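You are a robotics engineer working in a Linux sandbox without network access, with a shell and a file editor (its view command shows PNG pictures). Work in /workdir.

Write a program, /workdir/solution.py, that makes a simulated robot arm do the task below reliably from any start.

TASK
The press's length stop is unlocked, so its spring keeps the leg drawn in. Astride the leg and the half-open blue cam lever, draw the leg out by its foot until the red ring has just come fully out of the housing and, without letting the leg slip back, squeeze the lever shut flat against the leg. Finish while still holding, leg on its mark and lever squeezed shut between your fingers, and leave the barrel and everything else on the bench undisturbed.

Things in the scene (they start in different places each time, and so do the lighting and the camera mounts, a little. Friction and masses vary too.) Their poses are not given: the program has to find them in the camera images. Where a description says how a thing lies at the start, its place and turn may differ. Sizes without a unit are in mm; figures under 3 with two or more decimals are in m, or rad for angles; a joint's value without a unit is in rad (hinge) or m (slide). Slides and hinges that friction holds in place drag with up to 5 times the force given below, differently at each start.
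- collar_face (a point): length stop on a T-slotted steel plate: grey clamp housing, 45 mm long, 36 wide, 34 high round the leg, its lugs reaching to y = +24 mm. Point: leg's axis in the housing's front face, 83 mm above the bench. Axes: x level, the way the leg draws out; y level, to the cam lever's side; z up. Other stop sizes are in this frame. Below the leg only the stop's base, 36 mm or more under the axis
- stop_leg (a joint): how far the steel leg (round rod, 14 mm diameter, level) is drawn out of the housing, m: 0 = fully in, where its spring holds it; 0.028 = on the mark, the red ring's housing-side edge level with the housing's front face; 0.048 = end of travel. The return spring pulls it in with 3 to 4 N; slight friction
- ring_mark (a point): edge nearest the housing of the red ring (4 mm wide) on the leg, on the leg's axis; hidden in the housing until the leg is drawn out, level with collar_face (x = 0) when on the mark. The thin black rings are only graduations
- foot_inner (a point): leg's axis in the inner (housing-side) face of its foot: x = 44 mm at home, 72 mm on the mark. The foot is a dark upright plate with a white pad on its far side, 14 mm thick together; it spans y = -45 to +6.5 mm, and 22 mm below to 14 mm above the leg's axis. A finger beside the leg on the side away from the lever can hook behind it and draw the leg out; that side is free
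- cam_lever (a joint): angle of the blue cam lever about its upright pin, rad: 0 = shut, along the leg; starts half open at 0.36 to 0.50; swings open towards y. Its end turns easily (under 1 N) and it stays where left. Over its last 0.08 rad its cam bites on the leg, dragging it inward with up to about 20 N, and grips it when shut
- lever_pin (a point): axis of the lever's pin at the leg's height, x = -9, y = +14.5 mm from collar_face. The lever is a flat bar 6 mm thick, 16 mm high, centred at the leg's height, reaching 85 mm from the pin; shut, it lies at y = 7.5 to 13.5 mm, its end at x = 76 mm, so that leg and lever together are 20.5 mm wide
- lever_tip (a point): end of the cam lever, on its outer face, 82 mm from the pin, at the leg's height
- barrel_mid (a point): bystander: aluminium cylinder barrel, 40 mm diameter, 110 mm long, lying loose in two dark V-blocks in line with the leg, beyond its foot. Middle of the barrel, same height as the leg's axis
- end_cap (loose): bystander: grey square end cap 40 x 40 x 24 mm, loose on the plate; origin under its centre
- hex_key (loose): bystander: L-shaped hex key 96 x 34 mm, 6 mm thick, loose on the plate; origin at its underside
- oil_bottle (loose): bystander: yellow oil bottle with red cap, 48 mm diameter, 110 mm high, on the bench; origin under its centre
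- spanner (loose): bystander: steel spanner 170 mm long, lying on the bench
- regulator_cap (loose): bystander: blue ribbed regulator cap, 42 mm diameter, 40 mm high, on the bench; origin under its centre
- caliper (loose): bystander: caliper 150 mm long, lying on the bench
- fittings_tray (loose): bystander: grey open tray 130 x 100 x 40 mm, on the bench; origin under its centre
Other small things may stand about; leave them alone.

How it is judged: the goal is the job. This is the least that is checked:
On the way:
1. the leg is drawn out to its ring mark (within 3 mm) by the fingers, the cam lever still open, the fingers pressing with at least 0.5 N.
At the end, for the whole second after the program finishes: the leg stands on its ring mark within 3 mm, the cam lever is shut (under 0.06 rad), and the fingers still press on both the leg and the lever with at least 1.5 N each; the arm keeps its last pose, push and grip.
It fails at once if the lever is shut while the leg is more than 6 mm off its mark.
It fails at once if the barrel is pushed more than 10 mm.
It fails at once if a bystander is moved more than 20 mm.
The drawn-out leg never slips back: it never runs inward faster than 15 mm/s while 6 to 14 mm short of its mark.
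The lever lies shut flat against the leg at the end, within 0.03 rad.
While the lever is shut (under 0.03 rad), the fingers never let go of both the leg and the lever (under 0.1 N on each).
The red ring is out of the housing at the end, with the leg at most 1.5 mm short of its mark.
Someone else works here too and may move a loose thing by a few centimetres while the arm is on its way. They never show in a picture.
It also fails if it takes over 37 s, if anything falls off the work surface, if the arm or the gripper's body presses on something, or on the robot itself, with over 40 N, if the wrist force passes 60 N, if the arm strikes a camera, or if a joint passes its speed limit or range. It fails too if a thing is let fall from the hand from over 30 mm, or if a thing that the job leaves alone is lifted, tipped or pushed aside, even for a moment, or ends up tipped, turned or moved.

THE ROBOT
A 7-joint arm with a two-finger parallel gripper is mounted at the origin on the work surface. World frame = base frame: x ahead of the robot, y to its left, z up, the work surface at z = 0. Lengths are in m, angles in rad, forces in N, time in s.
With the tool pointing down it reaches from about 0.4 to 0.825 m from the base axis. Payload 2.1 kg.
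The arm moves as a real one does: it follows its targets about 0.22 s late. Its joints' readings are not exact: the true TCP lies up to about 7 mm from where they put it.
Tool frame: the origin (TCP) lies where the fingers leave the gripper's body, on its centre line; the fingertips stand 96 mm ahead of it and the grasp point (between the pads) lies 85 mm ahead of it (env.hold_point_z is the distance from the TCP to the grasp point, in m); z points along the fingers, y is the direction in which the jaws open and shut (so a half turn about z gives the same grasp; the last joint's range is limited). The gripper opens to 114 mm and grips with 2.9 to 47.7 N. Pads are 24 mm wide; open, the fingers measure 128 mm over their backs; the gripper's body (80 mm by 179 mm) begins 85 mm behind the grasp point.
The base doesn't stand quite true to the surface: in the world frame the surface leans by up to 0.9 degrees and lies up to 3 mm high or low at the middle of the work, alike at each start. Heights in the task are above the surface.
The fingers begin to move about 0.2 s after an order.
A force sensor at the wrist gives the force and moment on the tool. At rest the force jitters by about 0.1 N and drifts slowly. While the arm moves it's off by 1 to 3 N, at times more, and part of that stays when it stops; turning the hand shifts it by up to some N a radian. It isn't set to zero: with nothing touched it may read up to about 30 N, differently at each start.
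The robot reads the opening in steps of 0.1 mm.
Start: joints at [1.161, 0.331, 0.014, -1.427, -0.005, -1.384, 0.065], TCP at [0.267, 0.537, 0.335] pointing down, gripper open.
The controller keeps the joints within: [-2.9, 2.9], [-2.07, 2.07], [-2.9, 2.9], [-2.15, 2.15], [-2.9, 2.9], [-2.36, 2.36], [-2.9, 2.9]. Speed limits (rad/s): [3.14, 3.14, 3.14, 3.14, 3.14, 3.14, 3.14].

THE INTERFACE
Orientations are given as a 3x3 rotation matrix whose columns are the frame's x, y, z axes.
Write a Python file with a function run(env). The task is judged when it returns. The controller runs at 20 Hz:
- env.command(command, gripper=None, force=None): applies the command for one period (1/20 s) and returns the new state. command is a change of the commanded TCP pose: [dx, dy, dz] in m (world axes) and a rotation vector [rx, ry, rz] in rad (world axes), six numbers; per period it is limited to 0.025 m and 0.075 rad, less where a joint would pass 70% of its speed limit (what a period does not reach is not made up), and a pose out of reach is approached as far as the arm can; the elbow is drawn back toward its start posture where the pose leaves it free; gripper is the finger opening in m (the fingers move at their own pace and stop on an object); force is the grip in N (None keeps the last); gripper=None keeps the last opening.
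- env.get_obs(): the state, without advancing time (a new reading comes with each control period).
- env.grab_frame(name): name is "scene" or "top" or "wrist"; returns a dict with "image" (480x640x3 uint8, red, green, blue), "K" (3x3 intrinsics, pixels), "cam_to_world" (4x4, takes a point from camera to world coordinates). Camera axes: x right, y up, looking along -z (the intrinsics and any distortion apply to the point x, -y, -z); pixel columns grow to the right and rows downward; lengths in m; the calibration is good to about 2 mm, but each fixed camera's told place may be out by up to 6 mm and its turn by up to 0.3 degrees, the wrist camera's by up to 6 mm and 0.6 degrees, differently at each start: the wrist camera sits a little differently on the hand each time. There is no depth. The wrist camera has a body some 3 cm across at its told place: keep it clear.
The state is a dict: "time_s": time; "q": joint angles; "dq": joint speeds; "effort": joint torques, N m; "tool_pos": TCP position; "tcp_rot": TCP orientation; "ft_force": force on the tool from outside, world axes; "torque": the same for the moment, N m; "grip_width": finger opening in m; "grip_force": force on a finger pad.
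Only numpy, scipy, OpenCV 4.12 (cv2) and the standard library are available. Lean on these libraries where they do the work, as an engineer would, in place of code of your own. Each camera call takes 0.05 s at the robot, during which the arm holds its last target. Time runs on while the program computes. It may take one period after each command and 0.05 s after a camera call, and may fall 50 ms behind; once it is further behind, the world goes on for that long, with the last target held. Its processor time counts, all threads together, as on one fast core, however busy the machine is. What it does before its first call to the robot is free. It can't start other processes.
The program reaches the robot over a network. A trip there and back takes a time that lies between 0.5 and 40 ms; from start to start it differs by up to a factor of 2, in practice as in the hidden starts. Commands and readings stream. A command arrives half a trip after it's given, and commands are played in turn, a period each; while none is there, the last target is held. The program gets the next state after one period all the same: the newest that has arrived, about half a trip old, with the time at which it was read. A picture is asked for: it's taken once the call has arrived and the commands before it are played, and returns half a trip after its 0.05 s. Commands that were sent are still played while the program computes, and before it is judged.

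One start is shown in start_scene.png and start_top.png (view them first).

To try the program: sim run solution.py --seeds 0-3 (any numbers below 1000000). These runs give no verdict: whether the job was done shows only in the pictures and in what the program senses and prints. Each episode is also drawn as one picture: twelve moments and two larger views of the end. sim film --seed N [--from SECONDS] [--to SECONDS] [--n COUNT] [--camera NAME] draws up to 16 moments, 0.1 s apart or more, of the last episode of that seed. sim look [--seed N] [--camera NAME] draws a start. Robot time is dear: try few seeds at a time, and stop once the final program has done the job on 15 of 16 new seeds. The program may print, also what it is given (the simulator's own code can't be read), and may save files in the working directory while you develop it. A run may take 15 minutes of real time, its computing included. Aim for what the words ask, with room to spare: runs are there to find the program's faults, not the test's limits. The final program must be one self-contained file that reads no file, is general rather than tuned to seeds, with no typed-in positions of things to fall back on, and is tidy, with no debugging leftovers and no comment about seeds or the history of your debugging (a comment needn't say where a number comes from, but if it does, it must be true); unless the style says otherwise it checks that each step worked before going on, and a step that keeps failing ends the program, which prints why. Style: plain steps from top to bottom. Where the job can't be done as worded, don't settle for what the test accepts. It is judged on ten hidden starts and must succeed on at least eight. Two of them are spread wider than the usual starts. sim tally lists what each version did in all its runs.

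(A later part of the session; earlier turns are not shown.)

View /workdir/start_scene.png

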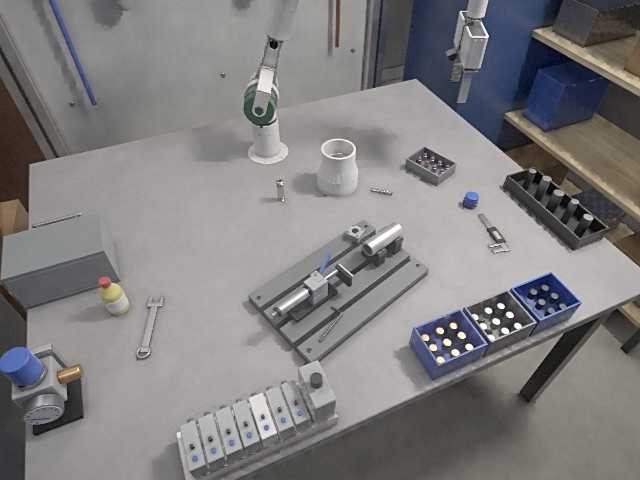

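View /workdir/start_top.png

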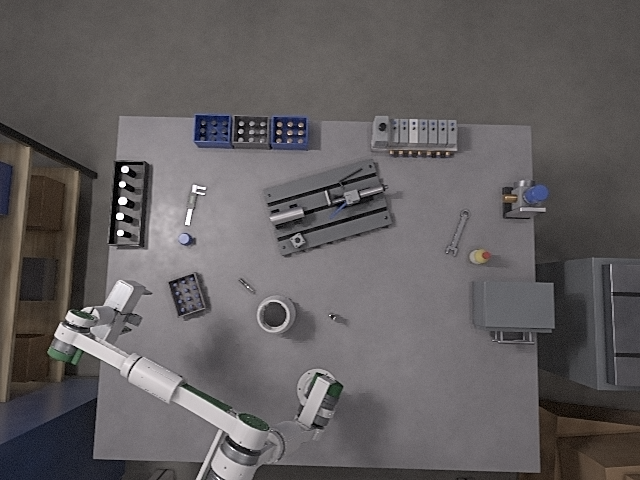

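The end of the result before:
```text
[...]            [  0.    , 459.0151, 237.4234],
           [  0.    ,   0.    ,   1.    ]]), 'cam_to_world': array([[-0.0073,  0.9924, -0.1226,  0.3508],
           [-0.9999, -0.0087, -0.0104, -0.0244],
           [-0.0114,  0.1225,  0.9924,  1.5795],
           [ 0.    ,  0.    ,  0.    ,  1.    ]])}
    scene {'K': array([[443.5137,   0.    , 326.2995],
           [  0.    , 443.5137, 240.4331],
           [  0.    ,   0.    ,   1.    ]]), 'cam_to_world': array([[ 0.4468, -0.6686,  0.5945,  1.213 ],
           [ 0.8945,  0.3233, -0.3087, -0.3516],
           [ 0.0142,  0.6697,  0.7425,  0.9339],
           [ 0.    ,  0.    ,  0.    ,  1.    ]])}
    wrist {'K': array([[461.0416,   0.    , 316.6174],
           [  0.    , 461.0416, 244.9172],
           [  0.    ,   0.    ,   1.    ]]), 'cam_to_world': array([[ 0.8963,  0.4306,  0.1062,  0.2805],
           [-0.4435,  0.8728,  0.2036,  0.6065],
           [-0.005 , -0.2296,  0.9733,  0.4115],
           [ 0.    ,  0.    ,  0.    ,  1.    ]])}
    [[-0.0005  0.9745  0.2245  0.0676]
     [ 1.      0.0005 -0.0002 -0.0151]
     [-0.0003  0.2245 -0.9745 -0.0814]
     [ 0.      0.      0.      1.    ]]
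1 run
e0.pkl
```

```bash
cd /workdir; cat > e1.py <<'E'
import numpy as np, pickle, cv2, time
from scipy.spatial.transform import Rotation as Rot
def proj(f,P):
    T=np.linalg.inv(f['cam_to_world']); c=(P@T[:3,:3].T+T[:3,3])*[1,-1,-1]
    u=c@f['K'].T; return u[...,:2]/u[...,2:]
def back(f,uv,z):
    uv=np.asarray(uv,float); d=np.c_[uv,np.ones(len(uv))]@np.linalg.inv(f['K']).T*[1,-1,-1]
    T=f['cam_to_world']; d=d@T[:3,:3].T
    return T[:3,3]+d*((z-T[2,3])/d[:,2])[:,None]
def run(env):
    np.set_printoptions(precision=4,suppress=True)
    log=[]
    f=env.grab_frame('top'); log.append((env.get_obs(),f)); log.append((env.get_obs(),env.grab_frame('scene')))
    im=f['image'].astype(float); b=im[...,2]-(im[...,0]+im[...,1])/2
    n,l,st,c=cv2.connectedComponentsWithStats((b>18).astype(np.uint8))
    best=None
    for i in range(1,n):
        if st[i,4]<15: continue
        v,u=np.nonzero(l==i); P=back(f,np.c_[u,v],.088); m=P.mean(0)
        w,V=np.linalg.eigh(np.cov(P[:,:2].T)); s=np.sqrt(12*np.abs(w))
        if .4<m[0]<.8 and abs(m[1])<.25 and .045<s[1]<.1 and s[0]<.025: best=(m,V[:,1]*np.sign(V[1,1])); print(m,s)
    m,d=best; yaw=np.arctan2(d[1],d[0])-.43
    R=Rot.from_euler('z',yaw).as_matrix(); O=m-R@[.032,.030,0]; O[2]=.083
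    print(O,yaw)
    o=env.get_obs(); cp=o['tool_pos'].copy(); cR=Rot.from_matrix(o['tcp_rot'])
    Rt=Rot.from_matrix(R@np.diag([-1,1,-1]))
    def go(p,T,first=False,g=None):
        nonlocal cp,cR
        rv=(Rt*cR.inv()).as_rotvec()
        if rv[2]>0.5: rv=rv*(1-2*np.pi/np.linalg.norm(rv))
        dp=p-cp; N=int(T*20); s=np.linspace(0,1,N+1); s=np.diff(s*s*(3-2*s))
        for k in s: o=env.command(np.r_[dp*k,rv*k],gripper=g)
        cp=p;cR=Rt
        for k in range(12): o=env.command(np.zeros(6))
        print(o['time_s'],o['tool_pos']-p,(Rot.from_matrix(o['tcp_rot'])*Rt.inv()).as_rotvec(),o['q'],o['ft_force'],o['grip_width'])
        log.append((o,env.grab_frame('wrist')))
    go(O+R@[.04,.02,.24],4)
    go(O+R@[.04,.02,.14],1.2,g=.09)
    go(O+R@[.09,-.02,.14],1.2,g=.05)
    go(O+R@[.06,.003,.14],1.2,g=.021)
    pickle.dump((O,yaw,log),open('d/e1_%d.pkl'%int(abs(O[0]*1e4)),'wb'))
E
sim run e1.py --seeds 0-2; ls d
python3 -c "
import pickle,glob,cv2,numpy as np
for k,p in enumerate(sorted(glob.glob('d/e1*'))):
    O,y,l=pickle.load(open(p,'rb')); im=[f['image'][...,::-1] for o,f in l[2:]]
    cv2.imwrite(f'm{k}.png',np.vstack([np.hstack(im[:2]),np.hstack(im[2:])]))"
```

View /workdir/m0.png

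View /workdir/m1.png

```text
seed 0: ran (11.68 s)
  peaks (forces smoothed over 0.04 s; joint_speed as a share of its limit): {'wrist_N': 0.71, 'joint_speed': 0.27}
  printed:
    [0.4775 0.0682 0.088 ] [0.0134 0.0704]
    [0.4868 0.0253 0.083 ] 1.0312508060177799
    4.7167 [ 0.0046 -0.0003  0.0055] [-0.0021  0.0056  0.0002] [ 0.5212  0.1952 -0.3532 -1.6387  0.0681 -1.3258  2.2673] [  2.6471   2.1613 -14.2169] 0.113538
    6.5833 [ 0.0035 -0.0016  0.0036] [-0.0028  0.0098 -0.0019] [ 0.3954  0.2476 -0.2135 -1.8068  0.0572 -1.1034  2.2743] [  2.6804   2.1134 -14.1684] 0.090043
    8.45 [ 0.0036 -0.0016  0.0045] [-0.002   0.0074 -0.002 ] [ 0.3142  0.3476 -0.1087 -1.6637  0.0402 -1.1402  2.3072] [  2.6079   2.1849 -13.9926] 0.050038
    10.3167 [ 0.0033 -0.0017  0.0047] [-0.0021  0.0081 -0.0017] [ 0.2913  0.2718 -0.0882 -1.7626  0.0259 -1.1167  2.3068] [  2.7828   1.9456 -14.1235] 0.020954999999999998
seed 1: ran (11.68 s)
  peaks (forces smoothed over 0.04 s; joint_speed as a share of its limit): {'wrist_N': 0.43, 'joint_speed': 0.12}
  printed:
    [ 0.581  -0.0194  0.088 ] [0.0147 0.071 ]
    [ 0.6224 -0.0339  0.083 ] 2.053700036905259
    4.725 [ 0.0046 -0.0004  0.0053] [-0.0078  0.0012  0.0001] [ 0.2552  0.3714 -0.2775 -1.417   0.0937 -1.3682  1.0645] [-2.2041 -6.1462 -3.6219] 0.113538
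    6.5917 [ 0.0035 -0.0017  0.0032] [-0.0079  0.0049 -0.0021] [ 0.16    0.4102 -0.1461 -1.584   0.055  -1.1569  1.0934] [-2.2143 -6.0881 -3.7903] 0.090043
    8.45 [ 0.0037 -0.0009  0.0044] [-0.0075  0.0023 -0.0008] [ 0.1968  0.4198 -0.0578 -1.5575  0.0178 -1.1683  1.2257] [-2.2024 -6.1054 -3.8394] 0.050038
    10.3167 [ 0.0034 -0.0016  0.0047] [-0.0074  0.0022 -0.0013] [ 0.125   0.3992 -0.0431 -1.5852  0.0104 -1.1604  1.1703] [-2.2757 -6.2228 -3.8192] 0.020954999999999998
seed 2: ran (11.7 s)
  peaks (forces smoothed over 0.04 s; joint_speed as a share of its limit): {'wrist_N': 0.74, 'joint_speed': 0.21}
  printed:
    [0.5908 0.0481 0.088 ] [0.0152 0.0714]
    [0.6131 0.0103 0.083 ] 1.3494116476036753
    4.725 [ 0.0045 -0.0006  0.0052] [-0.0046  0.0054 -0.0005] [ 0.3544  0.4173 -0.2935 -1.3582  0.1153 -1.389   1.8558] [ -1.6536  -2.7056 -11.9697] 0.113538
    6.5917 [ 0.0035 -0.0017  0.0028] [-0.005   0.0094 -0.0021] [ 0.2547  0.4489 -0.1467 -1.5287  0.0646 -1.179   1.8913] [ -1.9579  -2.6757 -12.3438] 0.090043
    8.4583 [ 0.0036 -0.0017  0.0045] [-0.0043  0.0064 -0.0021] [ 0.2216  0.5324 -0.0381 -1.385   0.0174 -1.2316  1.9771] [ -1.6792  -2.6136 -12.2478] 0.050038
    10.325 [ 0.0034 -0.0017  0.0047] [-0.0042  0.0065 -0.0016] [ 0.1821  0.4654 -0.0204 -1.4856  0.0065 -1.1978  1.9553] [ -1.7395  -2.666  -12.4968] 0.020954999999999998
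seed 0 drawn, picture: /workdir/pics/film_4_0.png
seed 1 drawn, picture: /workdir/pics/film_4_1.png
seed 2 drawn, picture: /workdir/pics/film_4_2.png
3 run
e0.pkl
e1_4868.pkl
e1_6130.pkl
e1_6224.pkl
```

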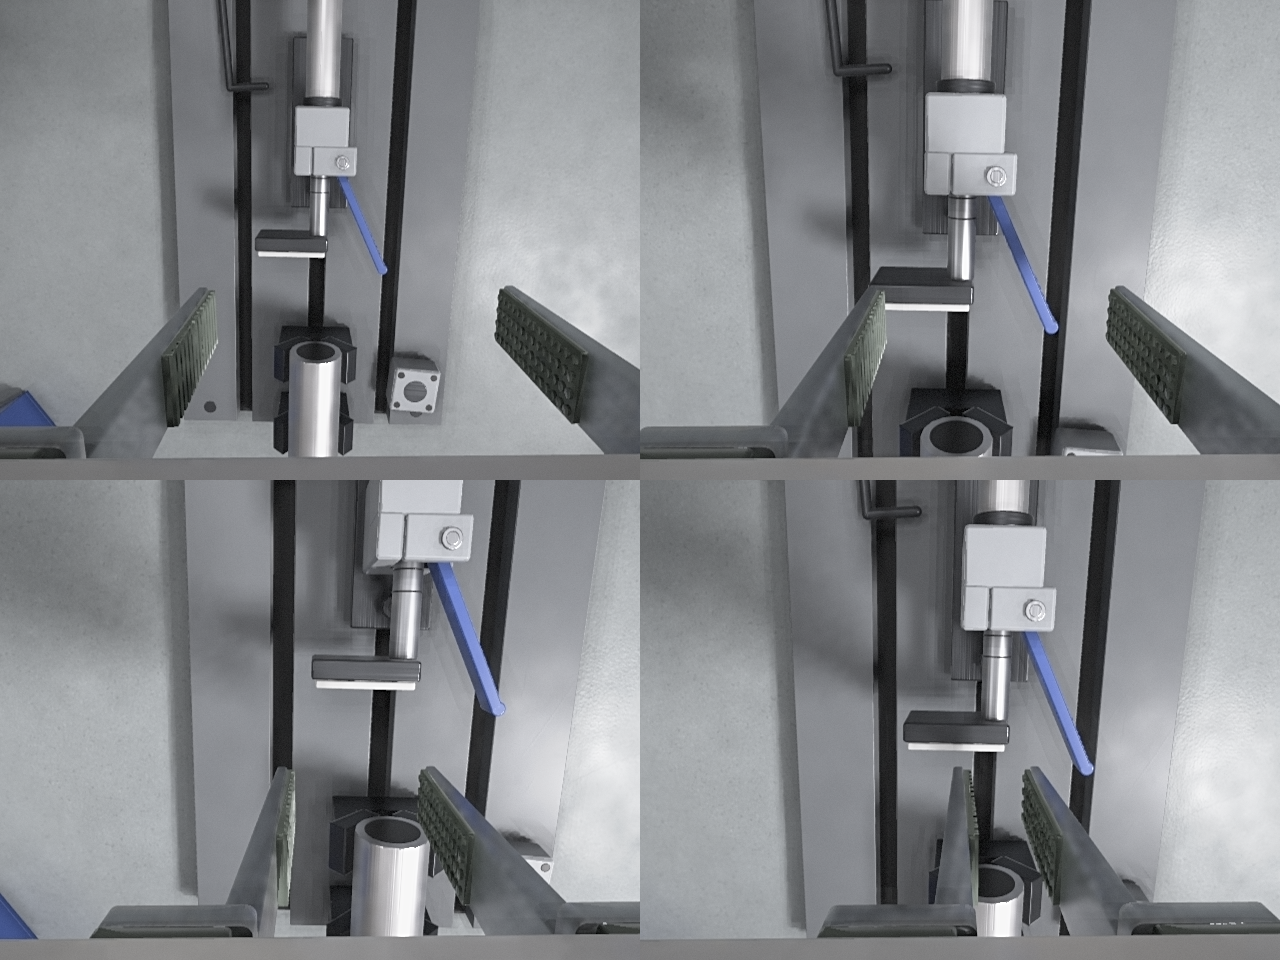

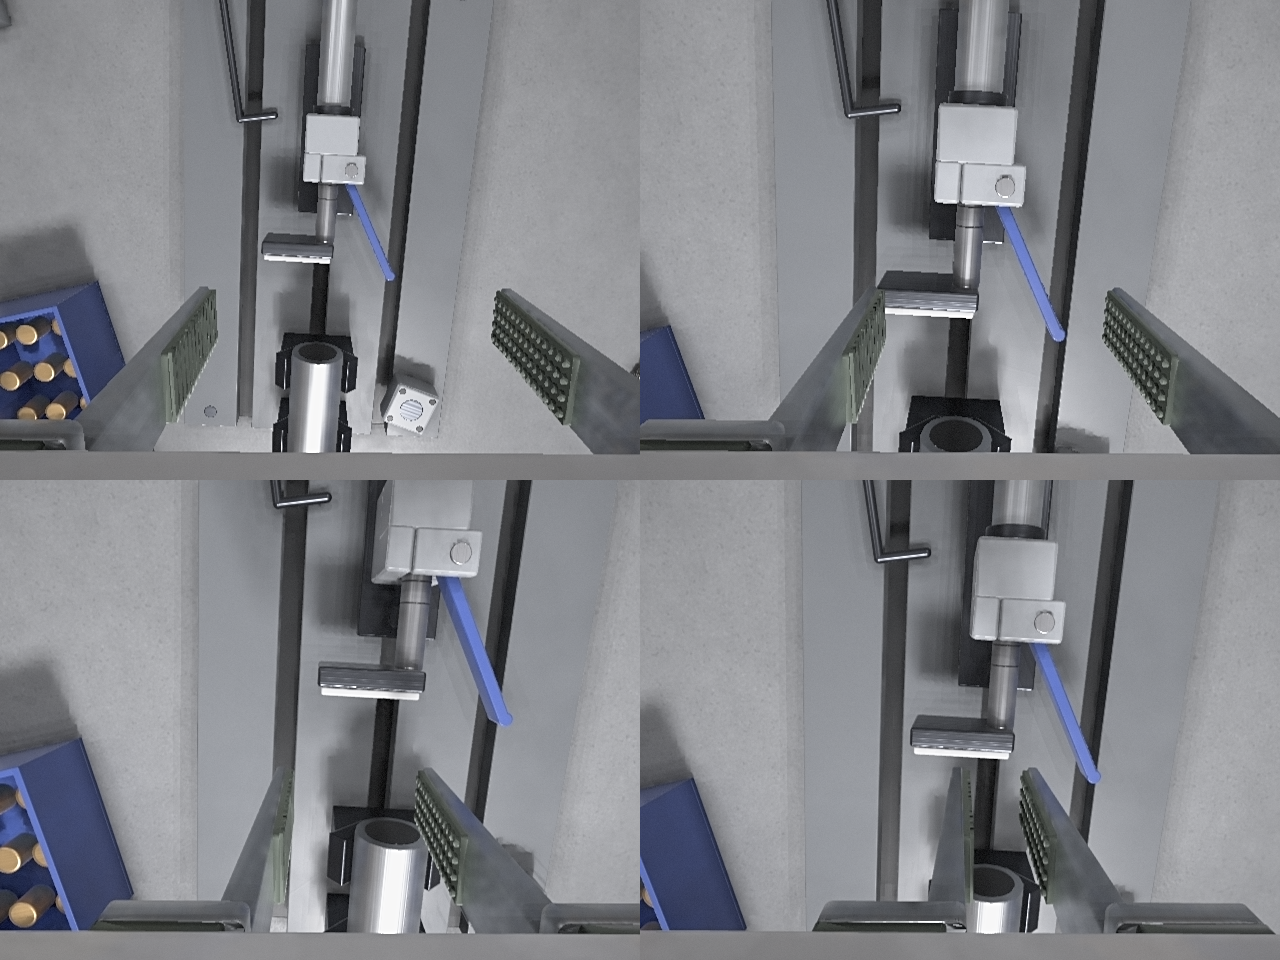

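```bash
cd /workdir; python3 -c "
import pickle,glob,cv2,numpy as np
np.set_printoptions(precision=4,suppress=True)
R=[];G=[]
for k,p in enumerate(sorted(glob.glob('d/e1*'))):
    O,y,l=pickle.load(open(p,'rb'))
    for o,f in l[2:4]:
        T=np.eye(4);T[:3,:3]=o['tcp_rot'];T[:3,3]=o['tool_pos']
        print((np.linalg.inv(T)@f['cam_to_world'])[:3].ravel(),f['K'].ravel()[[0,2,5]])
    R.append(cv2.resize(l[5][1]['image'][20:320,250:470,::-1],None,fx=3,fy=3,interpolation=cv2.INTER_CUBIC))
    G.append(cv2.resize(l[2][1]['image'][270:480,0:640,::-1],None,fx=2.5,fy=2.5,interpolation=cv2.INTER_CUBIC))
cv2.imwrite('m.png',np.hstack(R));cv2.imwrite('m1.png',np.vstack(G))"
```

View /workdir/m.png

View /workdir/m1.png

```text
[-0.0009  0.9745  0.2244  0.0677  1.      0.001  -0.0002 -0.015  -0.0004
  0.2244 -0.9745 -0.0815] [461.0416 316.6174 244.9172]
[-0.0007  0.9745  0.2243  0.0676  1.      0.0008 -0.0003 -0.015  -0.0005
  0.2243 -0.9745 -0.0814] [461.0416 316.6174 244.9172]
[-0.0009  0.9745  0.2245  0.0677  1.      0.0009 -0.0001 -0.015  -0.0003
  0.2245 -0.9745 -0.0815] [461.0416 316.6174 244.9172]
[-0.0007  0.9745  0.2244  0.0675  1.      0.0007 -0.0002 -0.015  -0.0004
  0.2244 -0.9745 -0.0814] [461.0416 316.6174 244.9172]
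[-0.0008  0.9745  0.2244  0.0676  1.      0.0009 -0.0001 -0.0149 -0.0003
  0.2244 -0.9745 -0.0815] [461.0416 316.6174 244.9172]
[-0.0007  0.9745  0.2244  0.0675  1.      0.0008 -0.0003 -0.015  -0.0004
  0.2244 -0.9745 -0.0814] [461.0416 316.6174 244.9172]
```

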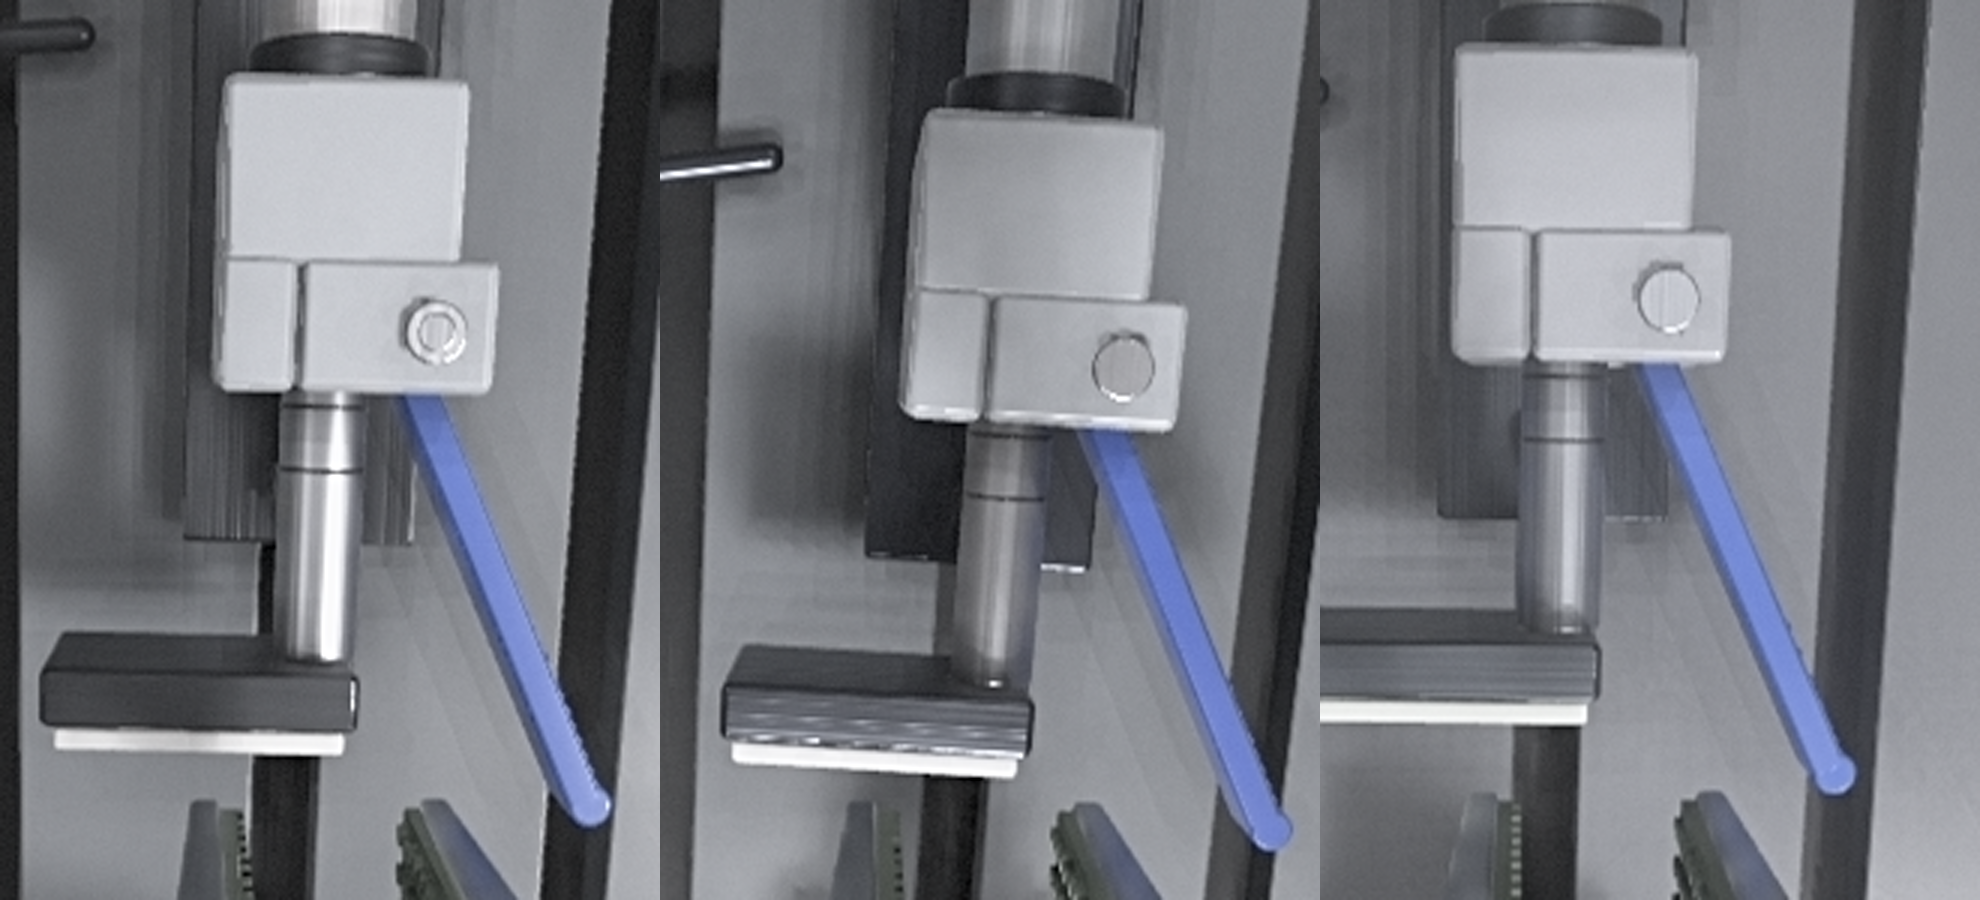

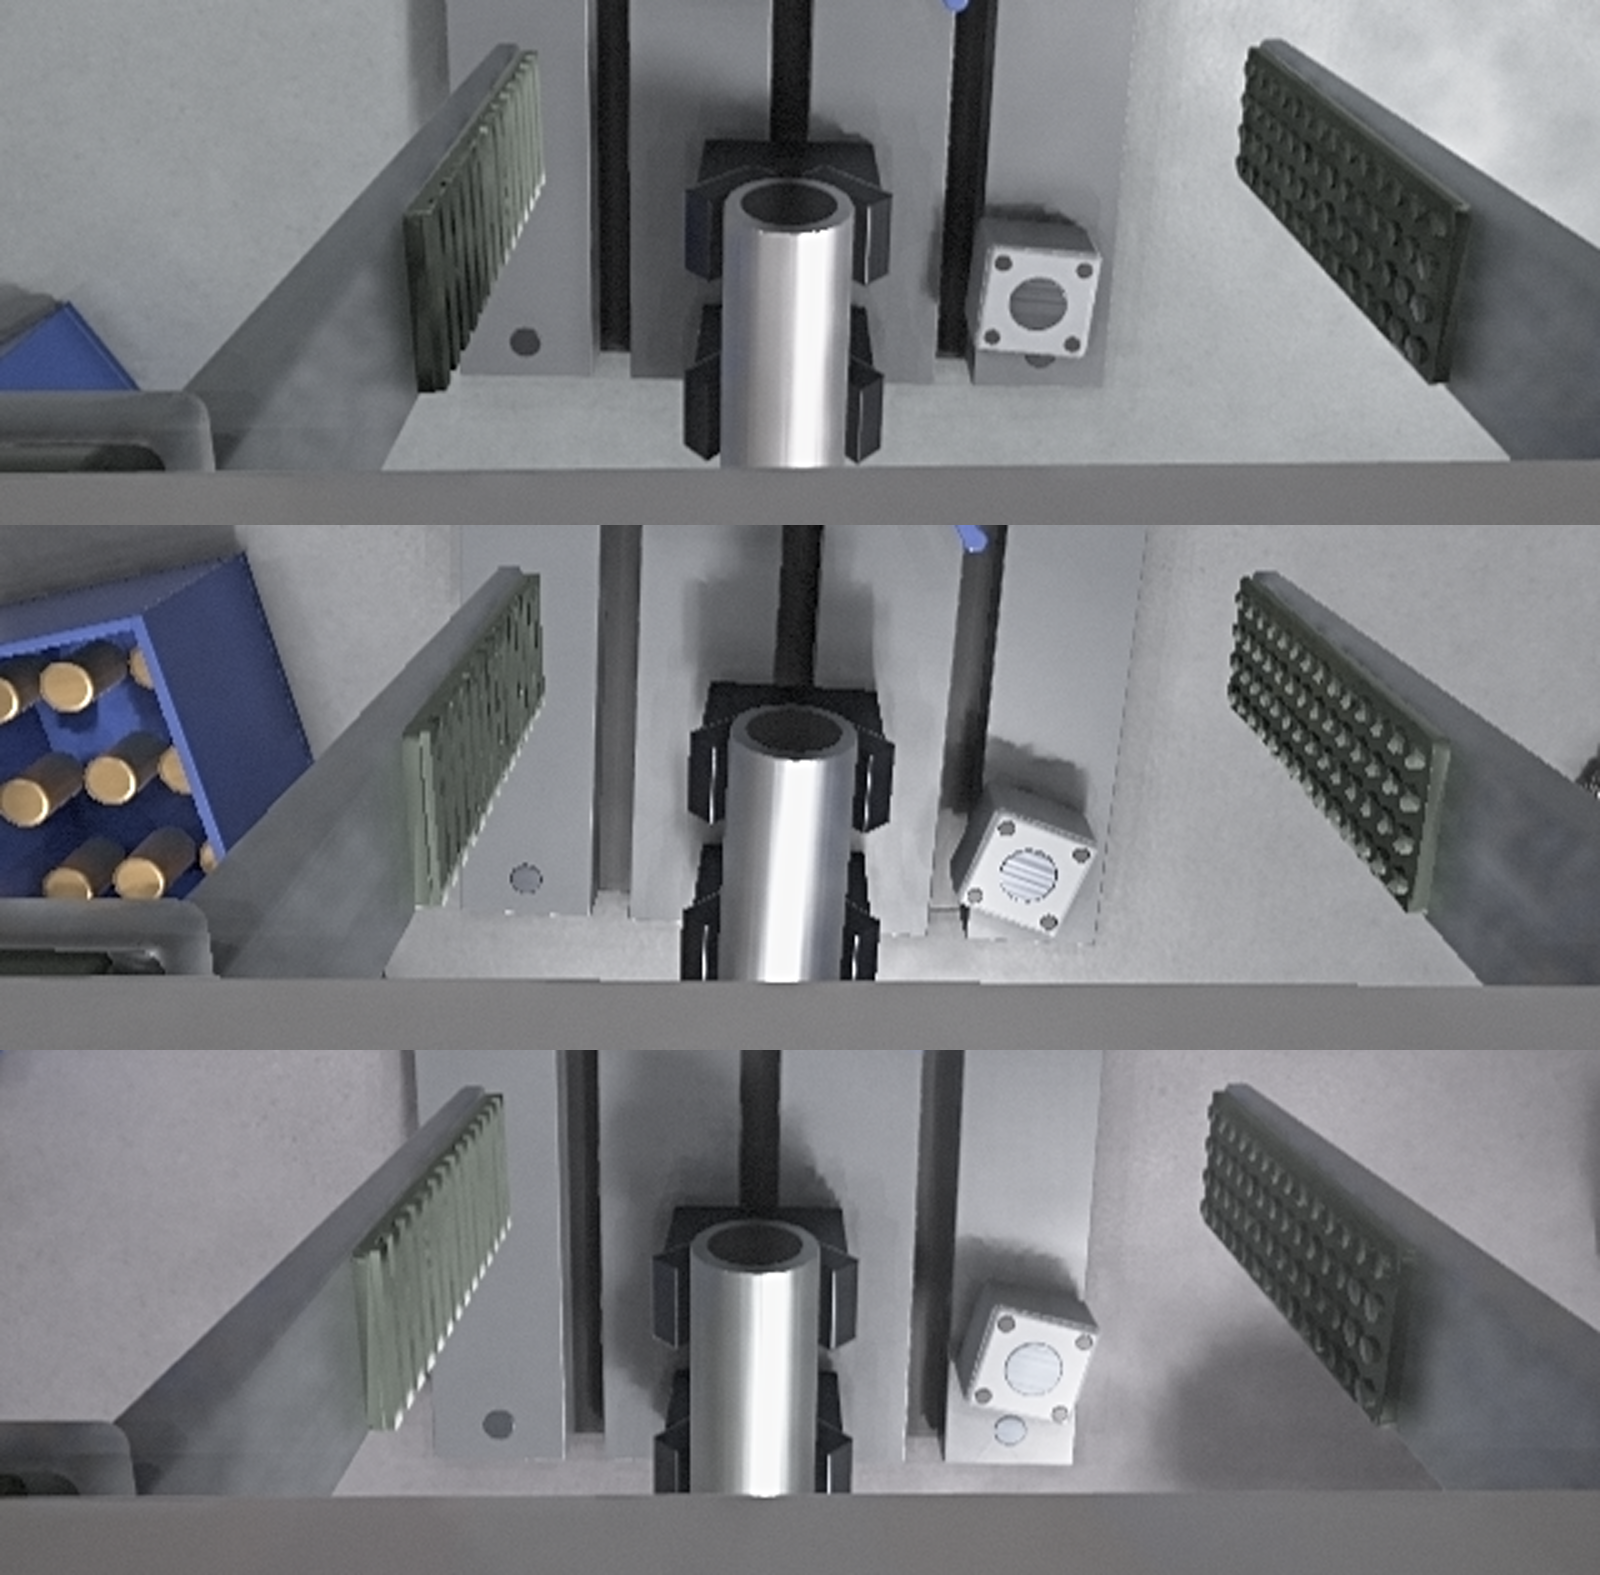

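```bash
cd /workdir; cat > g.py <<'E'
import pickle,glob,cv2,numpy as np
from e1 import proj,back
from scipy.spatial.transform import Rotation as Rot
from scipy.optimize import least_squares
np.set_printoptions(precision=2,suppress=True,linewidth=160)
O,yaw,l=pickle.load(open('d/e1_4868.pkl','rb'))
o,f=l[5]
Z=lambda X,Y:[250+(X+.5)/3-.5,20+(Y+.5)/3-.5]
uv=np.array([Z(225,73),Z(470,82),Z(491,394),Z(218,391),Z(42,672),Z(358,676)])
M=np.array([[-45,-18,17],[-45,18,17],[0,24,17],[0,-18,17],[44,-45,14],[44,6.5,14]])/1e3
def pose(p): return Rot.from_euler('z',yaw+p[3]).as_matrix(),O+p[:3]
r=least_squares(lambda p:(proj(f,M@pose(p)[0].T+pose(p)[1])-uv).ravel(),np.zeros(4)); print(r.x*1e3,r.fun)
R,t=pose(r.x)
def S(uv,z): return (back(f,uv,t[2]+z/1e3)-t)@R*1e3
print(S([Z(499,264),Z(463,262),Z(300,262),Z(435,330)],17)); print(S([Z(42,722),Z(355,731)],14)); print(S([Z(55,748),Z(343,755),Z(55,731)],12))
for z in(-58,-63,-68): print(z,S([Z(252,770),Z(318,770),Z(598,200),Z(660,200),Z(20,300)],z))
# rectified
for i,zz in enumerate((17,-63)):
  xs,ys=np.meshgrid(np.arange(-200,300,.5),np.arange(-150,150,.5))
  P=np.stack([xs,ys,xs*0+zz],-1)/1e3@R.T+t
  out=[]
  for ff in (l[2][1],l[0][1]):
    m=proj(ff,P).astype(np.float32); im=cv2.remap(ff['image'][...,::-1].copy(),m,None,cv2.INTER_CUBIC)
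    for x in range(0,1000,100): cv2.line(im,(x,0),(x,600),(0,255,0),1)
    for y in range(0,600,100): cv2.line(im,(0,y),(1000,y),(0,255,0),1)
    out.append(im)
  if i==0: A=np.vstack(out)
  else: cv2.imwrite('m.png',np.hstack([A,np.vstack(out)]))
# fingers
for k in (2,3,4,5):
  o,f=l[k];T=np.eye(4);T[:3,:3]=o['tcp_rot'];T[:3,3]=o['tool_pos']
  g=dict(f,cam_to_world=np.linalg.inv(T)@f['cam_to_world']); w=o['grip_width']/2
  im=cv2.resize(f['image'][270:,:,::-1],None,fx=2.5,fy=2.5,interpolation=cv2.INTER_CUBIC)
  for s in(-1,1):
    for yy,c in((w,(0,0,255)),(w+.007,(255,0,0))):
      q=proj(g,np.array([[.012,s*yy,.046],[.012,s*yy,.096],[-.012,s*yy,.096],[-.012,s*yy,.046]]))
      cv2.polylines(im,[np.int32(((q-[0,270]+.5)*2.5-.5).round())],True,c,1)
  A=im if k==2 else np.vstack([A,im])
cv2.imwrite('m1.png',A)
E
python3 g.py
```

View /workdir/m.png

View /workdir/m1.png

```text
[ -6.07   0.68  -4.48 -22.69] [-0.76  0.5   0.44 -0.6   0.36  1.34 -0.78  0.45 -0.36 -1.21  1.16 -0.57]
[[-19.56  23.73  17.  ]
 [-19.73  18.35  17.  ]
 [-19.23  -5.9   17.  ]
 [ -9.84  14.75  17.  ]]
[[ 52.88 -44.87  14.  ]
 [ 53.44   5.88  14.  ]]
[[ 57.77 -42.98  12.  ]
 [ 58.09   4.34  12.  ]
 [ 54.89 -42.97  12.  ]]
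-58 [[ 81.63  -7.   -58.  ]
 [ 81.37   7.36 -58.  ]
 [-37.7   58.56 -58.  ]
 [-37.96  70.92 -58.  ]
 [-16.1  -56.58 -58.  ]]
-63 [[ 83.11  -6.75 -63.  ]
 [ 82.84   7.86 -63.  ]
 [-38.29  59.94 -63.  ]
 [-38.55  72.53 -63.  ]
 [-16.31 -57.19 -63.  ]]
-68 [[ 84.59  -6.49 -68.  ]
 [ 84.32   8.36 -68.  ]
 [-38.88  61.33 -68.  ]
 [-39.14  74.13 -68.  ]
 [-16.53 -57.79 -68.  ]]
```

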